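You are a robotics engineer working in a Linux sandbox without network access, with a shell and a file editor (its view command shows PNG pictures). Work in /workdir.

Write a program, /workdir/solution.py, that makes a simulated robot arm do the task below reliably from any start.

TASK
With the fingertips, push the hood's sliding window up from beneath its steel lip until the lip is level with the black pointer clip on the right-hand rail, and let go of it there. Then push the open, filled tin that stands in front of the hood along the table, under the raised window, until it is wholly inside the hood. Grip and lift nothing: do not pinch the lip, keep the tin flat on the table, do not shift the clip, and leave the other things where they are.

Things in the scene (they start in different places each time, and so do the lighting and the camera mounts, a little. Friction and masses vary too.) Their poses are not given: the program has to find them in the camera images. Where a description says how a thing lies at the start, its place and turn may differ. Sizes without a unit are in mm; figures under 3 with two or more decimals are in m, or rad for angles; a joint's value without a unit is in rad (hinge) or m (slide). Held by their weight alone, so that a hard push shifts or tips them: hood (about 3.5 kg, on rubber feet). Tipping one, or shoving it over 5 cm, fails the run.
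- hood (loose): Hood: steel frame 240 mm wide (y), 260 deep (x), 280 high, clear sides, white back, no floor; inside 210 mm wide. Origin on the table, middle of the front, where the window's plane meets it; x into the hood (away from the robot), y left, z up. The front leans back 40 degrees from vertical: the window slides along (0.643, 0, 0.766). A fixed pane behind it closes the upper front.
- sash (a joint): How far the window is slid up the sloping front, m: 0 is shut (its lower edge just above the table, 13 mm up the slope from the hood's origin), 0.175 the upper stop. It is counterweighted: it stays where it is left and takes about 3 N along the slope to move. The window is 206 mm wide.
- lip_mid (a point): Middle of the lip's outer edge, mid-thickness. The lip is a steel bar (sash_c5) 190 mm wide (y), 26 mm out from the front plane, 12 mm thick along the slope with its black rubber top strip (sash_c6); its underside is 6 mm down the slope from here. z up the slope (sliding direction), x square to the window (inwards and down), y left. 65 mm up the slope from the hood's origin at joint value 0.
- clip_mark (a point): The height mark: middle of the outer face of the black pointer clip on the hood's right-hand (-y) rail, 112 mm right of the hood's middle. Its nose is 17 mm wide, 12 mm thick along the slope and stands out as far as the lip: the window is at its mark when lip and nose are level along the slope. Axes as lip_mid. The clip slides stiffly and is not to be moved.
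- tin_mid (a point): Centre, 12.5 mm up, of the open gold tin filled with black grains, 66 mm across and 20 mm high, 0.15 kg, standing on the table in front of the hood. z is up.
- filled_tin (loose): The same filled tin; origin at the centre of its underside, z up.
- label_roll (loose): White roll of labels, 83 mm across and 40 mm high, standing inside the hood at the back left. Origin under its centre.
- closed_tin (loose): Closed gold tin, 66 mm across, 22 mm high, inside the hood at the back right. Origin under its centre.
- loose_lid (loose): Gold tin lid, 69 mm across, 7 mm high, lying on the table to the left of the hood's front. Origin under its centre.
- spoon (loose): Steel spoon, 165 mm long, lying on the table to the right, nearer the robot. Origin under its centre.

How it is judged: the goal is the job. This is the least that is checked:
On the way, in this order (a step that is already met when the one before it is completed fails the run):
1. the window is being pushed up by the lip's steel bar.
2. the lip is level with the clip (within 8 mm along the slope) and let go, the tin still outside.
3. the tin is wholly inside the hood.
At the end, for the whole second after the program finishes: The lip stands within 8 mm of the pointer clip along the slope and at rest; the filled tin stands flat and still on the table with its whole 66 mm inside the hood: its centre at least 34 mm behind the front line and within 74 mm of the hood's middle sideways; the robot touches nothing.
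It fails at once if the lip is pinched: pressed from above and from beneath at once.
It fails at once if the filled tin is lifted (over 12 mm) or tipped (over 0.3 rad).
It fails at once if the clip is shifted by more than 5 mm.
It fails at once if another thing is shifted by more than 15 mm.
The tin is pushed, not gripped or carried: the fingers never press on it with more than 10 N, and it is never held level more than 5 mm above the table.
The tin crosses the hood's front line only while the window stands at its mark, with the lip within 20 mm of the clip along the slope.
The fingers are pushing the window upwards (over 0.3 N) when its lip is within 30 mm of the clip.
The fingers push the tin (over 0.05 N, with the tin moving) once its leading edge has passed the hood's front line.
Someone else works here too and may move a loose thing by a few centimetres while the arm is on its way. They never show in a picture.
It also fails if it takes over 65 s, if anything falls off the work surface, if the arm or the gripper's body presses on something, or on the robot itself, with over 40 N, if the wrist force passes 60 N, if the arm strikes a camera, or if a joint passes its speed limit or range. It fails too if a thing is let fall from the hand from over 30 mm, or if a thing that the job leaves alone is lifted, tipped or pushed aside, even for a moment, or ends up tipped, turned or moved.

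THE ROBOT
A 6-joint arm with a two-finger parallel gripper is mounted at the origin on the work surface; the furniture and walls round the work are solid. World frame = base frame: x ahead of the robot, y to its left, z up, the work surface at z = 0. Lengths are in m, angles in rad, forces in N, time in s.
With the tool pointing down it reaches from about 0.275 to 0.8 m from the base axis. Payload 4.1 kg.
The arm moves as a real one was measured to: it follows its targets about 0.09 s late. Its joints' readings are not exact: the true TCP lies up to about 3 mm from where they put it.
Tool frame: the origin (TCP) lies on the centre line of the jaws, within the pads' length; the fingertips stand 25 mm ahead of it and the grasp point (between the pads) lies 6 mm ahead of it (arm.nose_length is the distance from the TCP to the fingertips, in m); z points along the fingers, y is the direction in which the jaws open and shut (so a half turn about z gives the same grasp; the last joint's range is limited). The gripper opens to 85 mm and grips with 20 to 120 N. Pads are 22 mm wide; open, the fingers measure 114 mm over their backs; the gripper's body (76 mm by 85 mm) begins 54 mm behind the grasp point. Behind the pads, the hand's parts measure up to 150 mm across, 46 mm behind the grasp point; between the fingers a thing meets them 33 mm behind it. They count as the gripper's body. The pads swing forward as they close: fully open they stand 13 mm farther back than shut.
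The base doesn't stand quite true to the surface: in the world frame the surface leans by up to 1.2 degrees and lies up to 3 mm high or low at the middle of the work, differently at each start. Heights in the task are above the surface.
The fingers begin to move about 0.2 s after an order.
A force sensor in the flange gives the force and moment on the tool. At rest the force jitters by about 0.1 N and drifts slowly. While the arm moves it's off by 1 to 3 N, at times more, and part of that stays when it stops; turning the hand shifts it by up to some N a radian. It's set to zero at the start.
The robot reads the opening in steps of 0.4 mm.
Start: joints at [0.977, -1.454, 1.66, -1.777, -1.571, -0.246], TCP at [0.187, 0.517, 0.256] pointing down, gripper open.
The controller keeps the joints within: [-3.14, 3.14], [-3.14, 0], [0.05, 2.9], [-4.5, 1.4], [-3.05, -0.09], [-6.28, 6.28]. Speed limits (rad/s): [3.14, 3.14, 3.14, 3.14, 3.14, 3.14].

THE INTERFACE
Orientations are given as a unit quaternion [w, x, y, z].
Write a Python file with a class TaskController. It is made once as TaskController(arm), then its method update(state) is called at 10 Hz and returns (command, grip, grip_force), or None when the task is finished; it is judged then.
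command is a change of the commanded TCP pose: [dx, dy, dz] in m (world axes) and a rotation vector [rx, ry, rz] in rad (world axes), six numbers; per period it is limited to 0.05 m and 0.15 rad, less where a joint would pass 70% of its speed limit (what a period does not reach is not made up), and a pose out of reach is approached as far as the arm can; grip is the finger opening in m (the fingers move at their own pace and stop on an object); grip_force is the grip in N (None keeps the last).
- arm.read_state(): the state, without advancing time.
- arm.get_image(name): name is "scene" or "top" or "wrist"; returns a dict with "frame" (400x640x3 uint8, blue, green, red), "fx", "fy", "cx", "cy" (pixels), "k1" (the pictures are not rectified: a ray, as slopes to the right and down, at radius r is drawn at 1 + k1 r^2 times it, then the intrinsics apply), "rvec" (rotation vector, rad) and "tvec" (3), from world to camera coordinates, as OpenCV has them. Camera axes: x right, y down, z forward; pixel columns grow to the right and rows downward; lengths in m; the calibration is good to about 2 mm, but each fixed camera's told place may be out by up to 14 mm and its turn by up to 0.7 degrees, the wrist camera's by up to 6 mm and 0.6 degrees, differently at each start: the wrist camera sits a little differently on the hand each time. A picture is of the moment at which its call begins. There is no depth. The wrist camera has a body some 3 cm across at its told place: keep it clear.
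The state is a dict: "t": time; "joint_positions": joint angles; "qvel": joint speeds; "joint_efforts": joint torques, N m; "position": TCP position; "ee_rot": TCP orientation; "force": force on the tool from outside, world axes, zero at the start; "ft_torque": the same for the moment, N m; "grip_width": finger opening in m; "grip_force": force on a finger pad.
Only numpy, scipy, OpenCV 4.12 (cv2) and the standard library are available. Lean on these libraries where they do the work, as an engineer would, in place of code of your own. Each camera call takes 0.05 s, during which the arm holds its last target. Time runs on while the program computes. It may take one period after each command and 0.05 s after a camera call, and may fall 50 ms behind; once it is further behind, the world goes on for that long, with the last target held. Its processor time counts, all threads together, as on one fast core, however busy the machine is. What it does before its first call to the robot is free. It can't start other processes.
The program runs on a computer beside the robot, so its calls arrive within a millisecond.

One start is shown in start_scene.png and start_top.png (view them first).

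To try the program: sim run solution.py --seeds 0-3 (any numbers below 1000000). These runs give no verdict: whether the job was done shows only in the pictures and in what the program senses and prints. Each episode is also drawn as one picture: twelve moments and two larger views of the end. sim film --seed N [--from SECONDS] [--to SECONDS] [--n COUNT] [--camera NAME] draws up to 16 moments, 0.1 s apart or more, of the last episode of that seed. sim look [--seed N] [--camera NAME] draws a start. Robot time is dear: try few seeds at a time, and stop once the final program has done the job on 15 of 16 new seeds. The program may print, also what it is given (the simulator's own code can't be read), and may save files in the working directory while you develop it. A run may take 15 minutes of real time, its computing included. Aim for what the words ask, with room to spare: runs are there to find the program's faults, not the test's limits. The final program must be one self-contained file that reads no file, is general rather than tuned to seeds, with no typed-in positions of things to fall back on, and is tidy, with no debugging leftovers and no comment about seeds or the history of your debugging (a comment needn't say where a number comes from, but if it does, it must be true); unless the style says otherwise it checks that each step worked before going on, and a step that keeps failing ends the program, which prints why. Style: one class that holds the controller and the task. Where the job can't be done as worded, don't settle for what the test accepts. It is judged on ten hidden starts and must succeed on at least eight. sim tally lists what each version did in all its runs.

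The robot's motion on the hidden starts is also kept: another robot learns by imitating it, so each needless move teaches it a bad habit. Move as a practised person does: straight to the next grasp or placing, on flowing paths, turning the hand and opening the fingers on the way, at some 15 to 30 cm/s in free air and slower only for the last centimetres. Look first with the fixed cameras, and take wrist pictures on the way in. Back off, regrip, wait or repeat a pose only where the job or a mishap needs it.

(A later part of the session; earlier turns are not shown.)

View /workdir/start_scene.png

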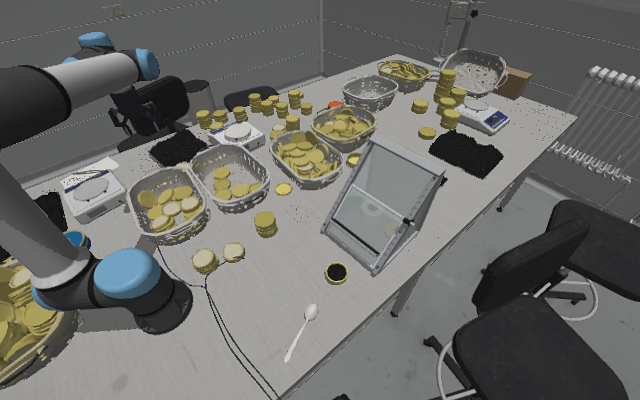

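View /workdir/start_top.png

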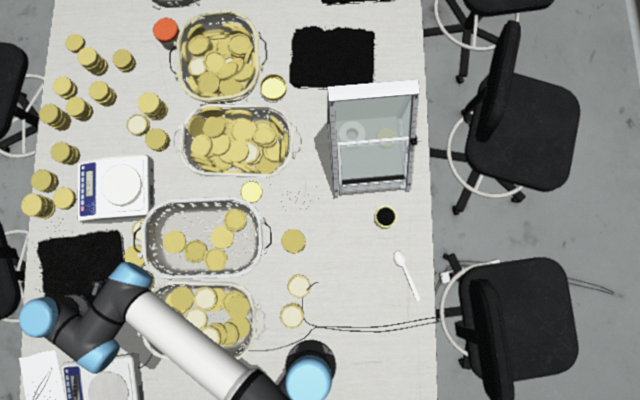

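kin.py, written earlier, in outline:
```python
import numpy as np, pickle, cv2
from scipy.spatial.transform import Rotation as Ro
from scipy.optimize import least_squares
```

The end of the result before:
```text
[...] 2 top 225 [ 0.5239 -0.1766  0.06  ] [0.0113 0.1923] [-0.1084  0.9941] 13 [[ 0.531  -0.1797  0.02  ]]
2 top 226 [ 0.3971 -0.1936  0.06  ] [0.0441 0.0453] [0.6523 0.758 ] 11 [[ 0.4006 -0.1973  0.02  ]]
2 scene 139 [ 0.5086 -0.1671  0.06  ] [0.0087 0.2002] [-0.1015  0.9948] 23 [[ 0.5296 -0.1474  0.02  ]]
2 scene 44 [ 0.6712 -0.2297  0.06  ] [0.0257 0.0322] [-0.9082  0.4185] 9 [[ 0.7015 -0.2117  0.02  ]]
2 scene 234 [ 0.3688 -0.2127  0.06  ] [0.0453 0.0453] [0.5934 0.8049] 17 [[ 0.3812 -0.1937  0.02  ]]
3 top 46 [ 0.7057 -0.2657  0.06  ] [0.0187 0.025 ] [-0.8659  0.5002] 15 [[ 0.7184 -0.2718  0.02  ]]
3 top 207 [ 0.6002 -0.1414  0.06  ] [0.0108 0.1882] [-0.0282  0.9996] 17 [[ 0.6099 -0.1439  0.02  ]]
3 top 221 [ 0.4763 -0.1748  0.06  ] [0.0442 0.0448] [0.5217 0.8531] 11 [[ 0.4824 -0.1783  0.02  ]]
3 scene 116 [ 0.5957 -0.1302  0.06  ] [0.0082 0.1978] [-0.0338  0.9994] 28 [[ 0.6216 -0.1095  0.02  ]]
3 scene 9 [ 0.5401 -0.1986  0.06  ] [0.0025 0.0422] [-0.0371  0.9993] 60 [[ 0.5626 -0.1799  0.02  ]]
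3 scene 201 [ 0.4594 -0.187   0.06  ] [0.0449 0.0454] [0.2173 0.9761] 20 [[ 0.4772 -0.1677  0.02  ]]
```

```bash
cd /workdir; cat > probe2.py <<'E'
import numpy as np, cv2, pickle, os
from scipy.spatial.transform import Rotation as Ro, Slerp
def back(im,uv,z):
    K=np.array([[im['fx'],0,im['cx']],[0,im['fy'],im['cy']],[0,0,1]])
    n=cv2.undistortPoints(np.array(uv,float).reshape(-1,1,2),K,np.array([im['k1'],0,0,0])).reshape(-1,2)
    R=cv2.Rodrigues(im['rvec'])[0];C=-R.T@im['tvec'];r=np.c_[n,np.ones(len(n))]@R
    return C+r*((z-C[2])/r[:,2])[:,None]
def rot(yaw,a): return Ro.from_euler('ZYX',[yaw,-np.radians(a),np.pi])
class TaskController:
    def __init__(s, arm):
        s.arm=arm; s.g=s.run(); s.log=[]; s.grip=.085
    def update(s, st):
        s.st=st
        return next(s.g,None)
    def snap(s,n='wrist'):
        st=s.arm.read_state(); im=s.arm.get_image(n); im['st']=st; im['name']=n; s.log.append(im); return im
    def go(s,pts,R,T,every=4):
        pts=[s.p.copy()]+pts; sl=Slerp([0,1],Ro.concatenate([s.R,R])); N=int(T*10)
        for i in range(1,N+1):
            u=i/N; u=u*u*(3-2*u); P=np.array(pts)
            while len(P)>1: P=P[:-1]*(1-u)+P[1:]*u
            Rn=sl(u); c=np.r_[P[0]-.025*Rn.apply([0,0,1])-s.p+.025*s.R.apply([0,0,1]),(Rn*s.R.inv()).as_rotvec()]
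            s.p=P[0]; s.R=Rn
            if i%every==0: s.snap()
            yield c,s.grip,20
        for i in range(4): yield np.zeros(6),s.grip,20
        s.snap(); print(s.st['t'],s.st['position']+.025*s.R.apply([0,0,1])-s.p,s.st['force'],s.st['joint_positions'],s.st['grip_width'])
    def run(s):
        s.R=Ro.from_quat(s.st['ee_rot'],scalar_first=True); s.p=s.st['position']+.025*s.R.apply([0,0,1])
        im=s.snap('top'); s.snap('scene'); s.snap(); g=im['frame'].max(2)
        n,lab,ss,c=cv2.connectedComponentsWithStats((g<70).astype(np.uint8))
        for i in range(1,n):
            if 100<ss[i,4]<600:
                P=back(im,np.argwhere(lab==i)[:,::-1],.07);m=P.mean(0)
                if .25<m[0]<.8 and -.35<m[1]<0:
                    w,v=np.linalg.eigh(np.cov(P[:,:2].T));L=np.sqrt(12*w)
                    if .17<L[1]<.21: lip=m; yaw=np.arctan(-v[0,1]/v[1,1])
                    if .04<L[0] and L[1]<.05: tin=back(im,c[i],.02)[0]
        H=Ro.from_euler('Z',yaw); s.grip=.03
        yield from s.go([np.array([.45,.3,.28]),lip+H.apply([-.15,0,.17]),lip+H.apply([-.05,0,.01])],rot(yaw,42),4.5,3)
        yield from s.go([lip+H.apply([.03,0,.15])],rot(yaw,42),1.5)
        yield from s.go([tin+H.apply([-.06,0,.12]),tin+H.apply([-.06,0,.02])],rot(yaw,17),2)
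        s.snap('top'); s.snap('scene')
        k=len([f for f in os.listdir('d') if f.startswith('q')and f.endswith('pkl')])
        pickle.dump(s.log,open(f'd/q{k}.pkl','wb'))
E
sim run probe2.py --seeds 0-2; cat > sheet.py <<'E'
import pickle,cv2,numpy as np,sys
L=pickle.load(open(sys.argv[1],'rb'));idx=eval(sys.argv[2]);print(len(L))
F=[]
for i in idx:
    f=L[i]['frame'].copy();cv2.putText(f,f"{i} t={L[i]['st']['t']:.2f}",(5,20),0,.6,(0,0,255),2);F.append(f)
while len(F)%3:F.append(F[0]*0)
cv2.imwrite('d/s.png',np.vstack([np.hstack(F[i:i+3]) for i in range(0,len(F),3)]))
E
python3 sheet.py d/q0.pkl "[9,10,11,12,13,14,15,18,20,22,25,28]"
```

View /workdir/d/s.png

```text
seed 0: stopped at 3.01 s: the arm or the gripper's body pressed on something with over 40 N (arm upper on sieve_1_c4) (3.01 s)
  peaks (forces smoothed over 0.04 s; joint_speed as a share of its limit): {'wrist_N': 2.81, 'joint_speed': 0.31}
seed 1: stopped at 3.33 s: the arm or the gripper's body pressed on something with over 40 N (arm upper on sieve_1_c4) (3.33 s)
  peaks (forces smoothed over 0.04 s; joint_speed as a share of its limit): {'wrist_N': 2.48, 'joint_speed': 0.24}
seed 2: ran (12.05 s)
  peaks (forces smoothed over 0.04 s; joint_speed as a share of its limit): {'wrist_N': 2.98, 'joint_speed': 0.35}
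  printed:
    5.8 [2.31439215e-05 1.03817879e-05 8.62789575e-06] [-2.3468941  -1.18341866  0.30431704] [-0.992676 -1.476996  2.530872 -3.012612 -0.93192  -0.969852] 0.030172
    7.9 [ 4.41595932e-05 -6.42634931e-06  7.28606379e-05] [-2.50210967 -1.17844691 -0.99858448] [-0.80484  -1.624044  2.196852 -2.647572 -1.013244 -0.764724] 0.030172
    10.6 [3.84094912e-05 9.48962246e-06 2.93929027e-05] [-1.82007987 -1.1889181   0.29343012] [-1.090956 -1.68594   2.537004 -2.532792 -1.29498  -1.182576] 0.030172
seed 0 drawn, picture: /workdir/pics/film_7_0.png
seed 1 drawn, picture: /workdir/pics/film_7_1.png
seed 2 drawn, picture: /workdir/pics/film_7_2.png
3 run
31
```

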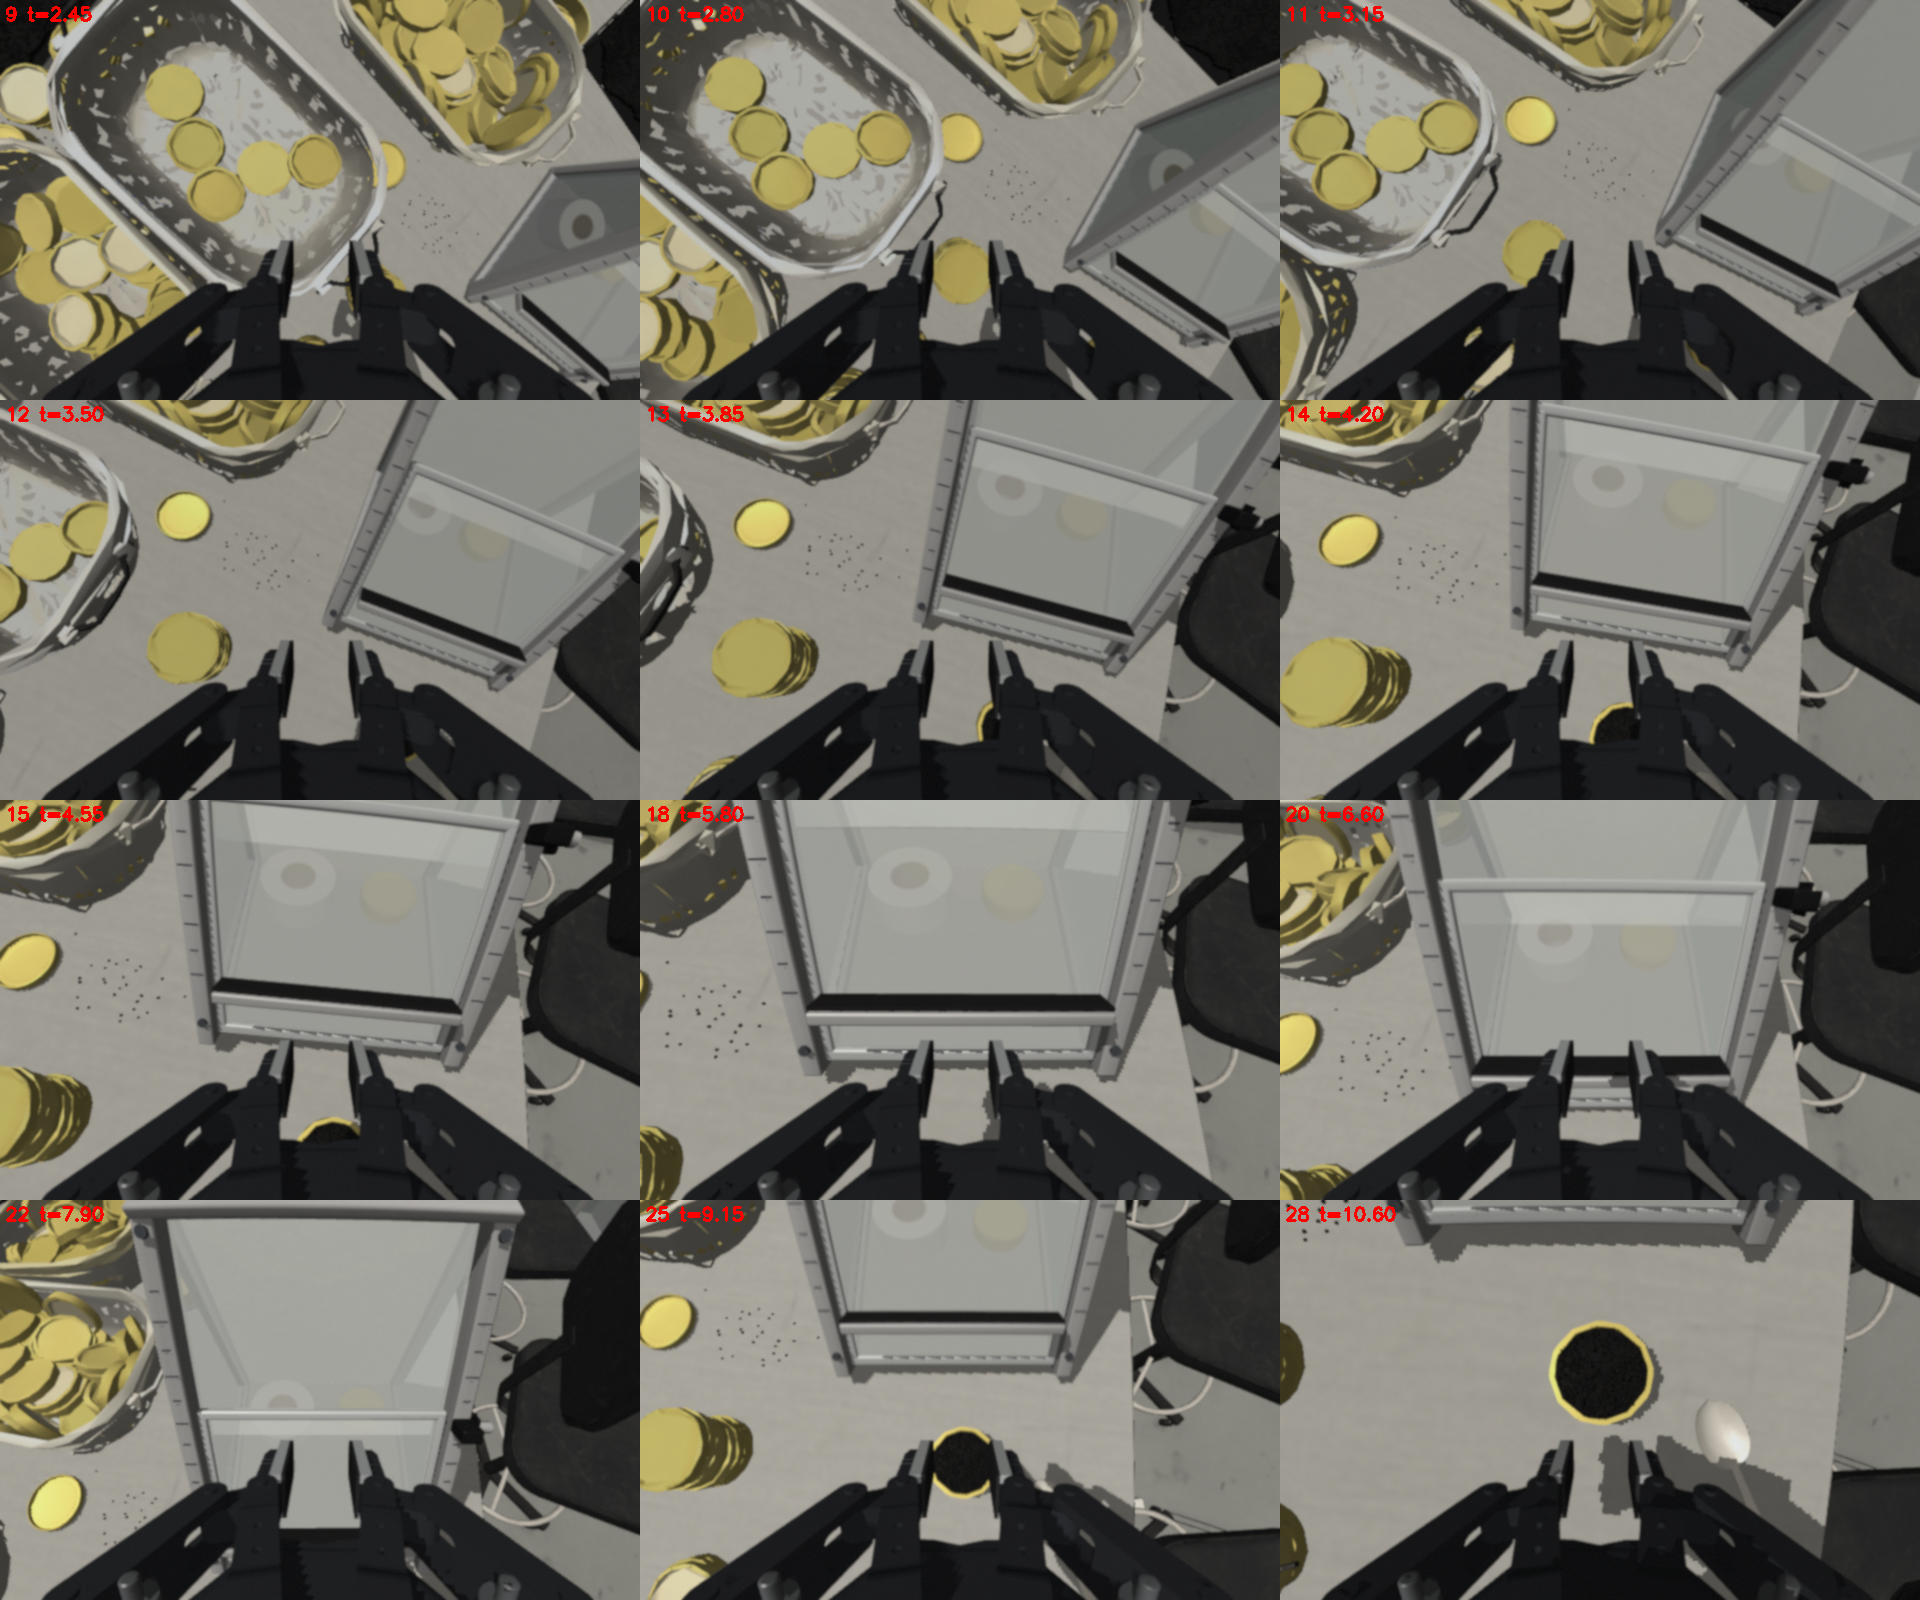

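View /workdir/pics/film_7_0.png

View /workdir/pics/film_7_2.png

```bash
cd /workdir; python3 -c "
import pickle,numpy as np
np.set_printoptions(precision=3,suppress=True)
for im in pickle.load(open('d/q0.pkl','rb')): s=im['st'];print(round(s['t'],2),s['joint_positions'],s['position'],s['force'])
"
```

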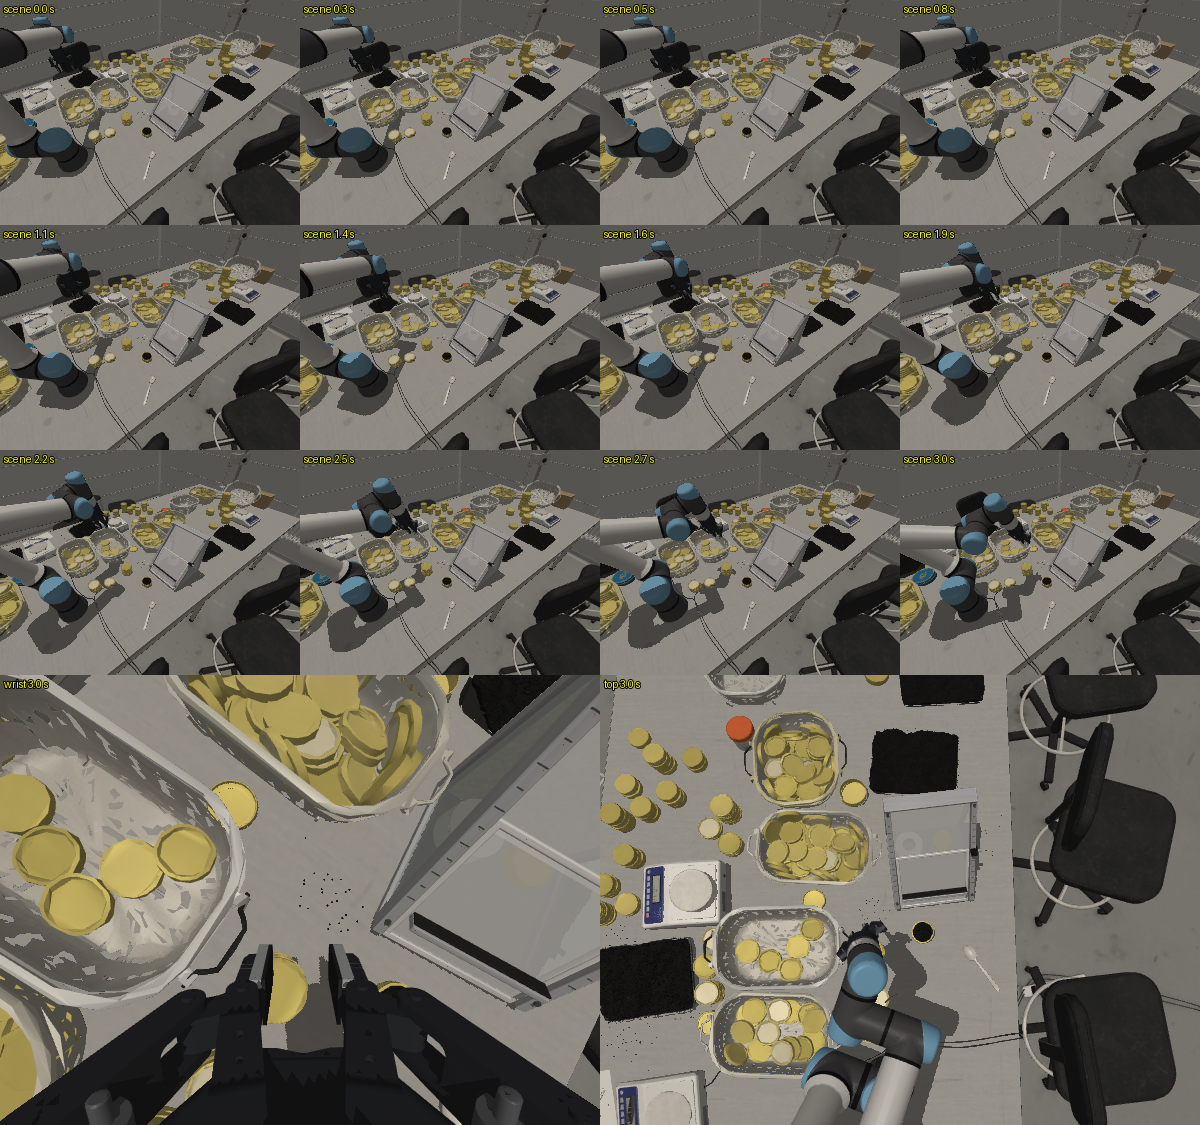

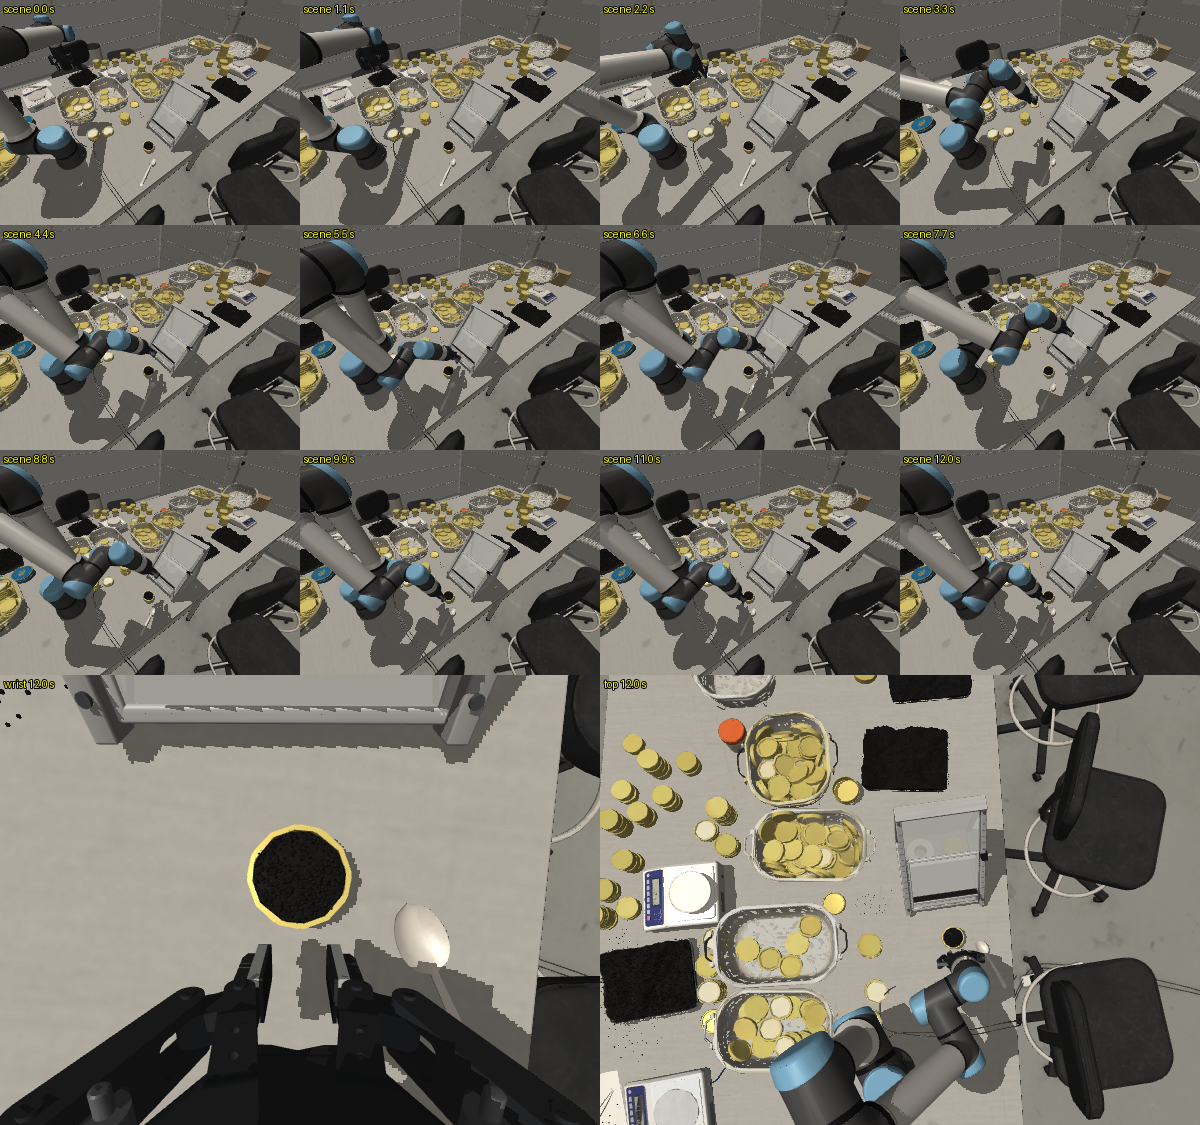

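```text
0.0 [ 0.977 -1.453  1.66  -1.777 -1.571 -0.246] [0.187 0.517 0.256] [0. 0. 0.]
0.05 [ 0.977 -1.453  1.66  -1.777 -1.571 -0.246] [0.187 0.517 0.256] [-0.009  0.045 -0.085]
0.1 [ 0.977 -1.453  1.66  -1.777 -1.571 -0.246] [0.187 0.517 0.256] [ 0.052 -0.059 -0.14 ]
0.35 [ 0.972 -1.457  1.663 -1.779 -1.571 -0.248] [0.189 0.515 0.257] [-0.505  0.    -0.263]
0.7 [ 0.933 -1.485  1.692 -1.795 -1.576 -0.264] [0.206 0.5   0.26 ] [0.151 0.794 0.045]
1.05 [ 0.852 -1.545  1.75  -1.828 -1.582 -0.299] [0.236 0.468 0.265] [-0.201 -0.009  0.105]
1.4 [ 0.73  -1.633  1.837 -1.874 -1.584 -0.356] [0.272 0.419 0.271] [ 0.221 -0.466 -0.933]
1.75 [ 0.561 -1.746  1.945 -1.929 -1.571 -0.441] [0.308 0.352 0.275] [-0.368 -0.685 -0.258]
2.1 [ 0.336 -1.875  2.064 -1.982 -1.532 -0.568] [0.34  0.271 0.275] [-0.032  0.042 -0.301]
2.45 [ 0.049 -1.999  2.177 -2.023 -1.453 -0.74 ] [0.364 0.181 0.27 ] [-0.911 -0.289  0.041]
2.8 [-0.279 -2.086  2.27  -2.049 -1.339 -0.941] [0.381 0.09  0.259] [-1.379 -0.503 -1.067]
3.15 [-0.582 -2.101  2.337 -2.085 -1.218 -1.119] [0.394 0.004 0.241] [-0.378 -0.979  0.858]
3.5 [-0.804 -2.041  2.386 -2.169 -1.116 -1.223] [ 0.403 -0.068  0.218] [-1.324 -0.745  0.432]
3.85 [-0.936 -1.933  2.427 -2.311 -1.041 -1.243] [ 0.413 -0.123  0.191] [-1.831 -0.864  1.333]
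4.2 [-0.998 -1.804  2.463 -2.495 -0.987 -1.2  ] [ 0.424 -0.158  0.163] [-2.165 -0.636  0.447]
4.55 [-1.015 -1.675  2.495 -2.695 -0.954 -1.122] [ 0.436 -0.176  0.136] [-1.866 -0.908  0.009]
4.9 [-1.008 -1.563  2.518 -2.875 -0.937 -1.039] [ 0.447 -0.182  0.114] [-2.166 -1.292 -0.127]
5.25 [-0.996 -1.492  2.529 -2.989 -0.933 -0.982] [ 0.454 -0.182  0.101] [-2.078 -0.996  0.039]
5.8 [-0.993 -1.477  2.531 -3.013 -0.932 -0.97 ] [ 0.456 -0.182  0.099] [-2.347 -1.183  0.304]
6.15 [-0.98  -1.494  2.514 -2.986 -0.937 -0.955] [ 0.46  -0.182  0.107] [-2.294 -0.66  -1.108]
6.6 [-0.917 -1.564  2.419 -2.863 -0.963 -0.884] [ 0.485 -0.179  0.15 ] [-2.654 -1.975 -1.156]
7.05 [-0.846 -1.611  2.287 -2.728 -0.994 -0.808] [ 0.516 -0.176  0.204] [-2.107 -0.858 -0.683]
7.9 [-0.805 -1.624  2.197 -2.648 -1.013 -0.765] [ 0.535 -0.174  0.239] [-2.502 -1.178 -0.999]
8.25 [-0.829 -1.65   2.222 -2.62  -1.013 -0.797] [ 0.521 -0.176  0.233] [-1.071 -0.668  0.039]
8.7 [-0.957 -1.768  2.335 -2.48  -1.027 -0.968] [ 0.452 -0.186  0.203] [-1.107 -1.216 -0.219]
9.15 [-1.095 -1.849  2.445 -2.366 -1.099 -1.154] [ 0.38  -0.198  0.155] [-0.932 -1.862 -0.272]
9.6 [-1.133 -1.803  2.515 -2.414 -1.206 -1.216] [ 0.341 -0.203  0.104] [-1.365 -1.948 -0.227]
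10.05 [-1.099 -1.704  2.536 -2.515 -1.283 -1.19 ] [ 0.334 -0.204  0.069] [-1.538 -1.04   0.679]
10.6 [-1.091 -1.686  2.537 -2.533 -1.295 -1.183] [ 0.334 -0.204  0.064] [-1.82  -1.189  0.293]
10.65 [-1.091 -1.686  2.537 -2.533 -1.295 -1.183] [ 0.334 -0.204  0.064] [-1.666 -1.242  0.228]
10.7 [-1.091 -1.686  2.537 -2.533 -1.295 -1.183] [ 0.334 -0.204  0.064] [-1.467 -1.113  0.151]
```

```bash
cd /workdir; cat > rp.py <<'E'
from kin import *
from probe2 import back,rot,Slerp
L=0.1483;Rt=np.array([[0,1,0],[-1,0,0],[0,0,1.]])
def ik(tip,Rg,q):
    p=np.array(tip)-.025*Rg[:,2]
    return least_squares(lambda q:np.r_[fk(q,L)[:3,3]-p,Ro.from_matrix(fk(q,L)[:3,:3]@Rt@Rg.T).as_rotvec()],q).x
if __name__=='__main__':
  for k,lip,yaw in[(0,(.573,-.0916,.07),-.117),(1,(.546,-.132,.07),.117),(2,(.522,-.176,.07),.108)]:
    d=pickle.load(open(f'd/p{k}.pkl','rb'));st=d['st'];q=st['joint_positions'];R0=Ro.from_quat(st['ee_rot'],scalar_first=True)
    H=Ro.from_euler('Z',yaw);lip=np.array(lip)
    pts=[st['position']+[0,0,-.025],np.array([.45,.3,.28]),lip+H.apply([-.15,0,.17]),lip+H.apply([-.05,0,.01])];sl=Slerp([0,1],Ro.concatenate([R0,rot(yaw,42)]))
    for i in range(1,33):
        u=i/45;u=u*u*(3-2*u);P=np.array(pts)
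        while len(P)>1:P=P[:-1]*(1-u)+P[1:]*u
        q=ik(P[0],sl(u).as_matrix(),q)
        if i>20:print(k,round(.15+i*.1+i//3*.05+.09,2),q[:3])
  F=[]
  for k in range(4):
    d=pickle.load(open(f'd/p{k}.pkl','rb'));im=d['scene'];F.append(cv2.resize(im['frame'][150:350,20:260],None,fx=3,fy=3,interpolation=cv2.INTER_CUBIC))
  cv2.imwrite('d/s.png',np.vstack([np.hstack(F[:2]),np.hstack(F[2:])]))
  Q=pickle.load(open('d/q0.pkl','rb'));cv2.imwrite('d/s2.png',np.hstack([cv2.resize(Q[-2]['frame'][240:400,140:380],None,fx=4,fy=4,interpolation=cv2.INTER_CUBIC),cv2.resize(Q[-1]['frame'][170:330,40:280],None,fx=4,fy=4,interpolation=cv2.INTER_CUBIC)]))
E
python3 rp.py; sim film --seed 1 --from 3.0 --to 3.4 --n 4 --camera scene;  sim film --seed 0 --from 2.7 --to 3.1 --n 4 --camera top
```

View /workdir/d/s.png

View /workdir/d/s2.png

```text
0 2.69 [ 0.0575 -1.9363  2.1844]
0 2.79 [-0.0198 -1.954   2.217 ]
0 2.89 [-0.096  -1.9668  2.2484]
0 3.04 [-0.1696 -1.9742  2.2786]
0 3.14 [-0.2394 -1.9758  2.3074]
0 3.24 [-0.3042 -1.9713  2.3348]
0 3.39 [-0.3632 -1.9606  2.3608]
0 3.49 [-0.4157 -1.9436  2.3853]
0 3.59 [-0.4613 -1.9207  2.4083]
0 3.74 [-0.5    -1.8921  2.4295]
0 3.84 [-0.5319 -1.8582  2.449 ]
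0 3.94 [-0.5573 -1.8198  2.4664]
1 2.69 [-0.0843 -2.0081  2.2132]
1 2.79 [-0.1825 -2.0284  2.2424]
1 2.89 [-0.2788 -2.0419  2.2693]
1 3.04 [-0.3708 -2.0483  2.294 ]
1 3.14 [-0.4568 -2.0471  2.3167]
1 3.24 [-0.5352 -2.0385  2.3375]
1 3.39 [-0.6049 -2.0229  2.3569]
1 3.49 [-0.6657 -2.001   2.3749]
1 3.59 [-0.7176 -1.9736  2.3919]
1 3.74 [-0.7608 -1.9416  2.408 ]
1 3.84 [-0.796  -1.9059  2.4233]
1 3.94 [-0.8239 -1.8672  2.4379]
2 2.69 [-0.1491 -2.0591  2.2367]
2 2.79 [-0.2602 -2.0826  2.2651]
2 2.89 [-0.3692 -2.0979  2.2906]
2 3.04 [-0.4728 -2.1043  2.3132]
2 3.14 [-0.5687 -2.1015  2.3332]
2 3.24 [-0.6549 -2.0899  2.3511]
2 3.39 [-0.7306 -2.0703  2.3673]
2 3.49 [-0.7954 -2.0439  2.3821]
2 3.59 [-0.85   -2.0119  2.396 ]
2 3.74 [-0.8949 -1.9757  2.4092]
2 3.84 [-0.931  -1.9363  2.4219]
2 3.94 [-0.9593 -1.8947  2.4343]
picture: /workdir/pics/part_0_1.png
picture: /workdir/pics/part_1_0.png
```

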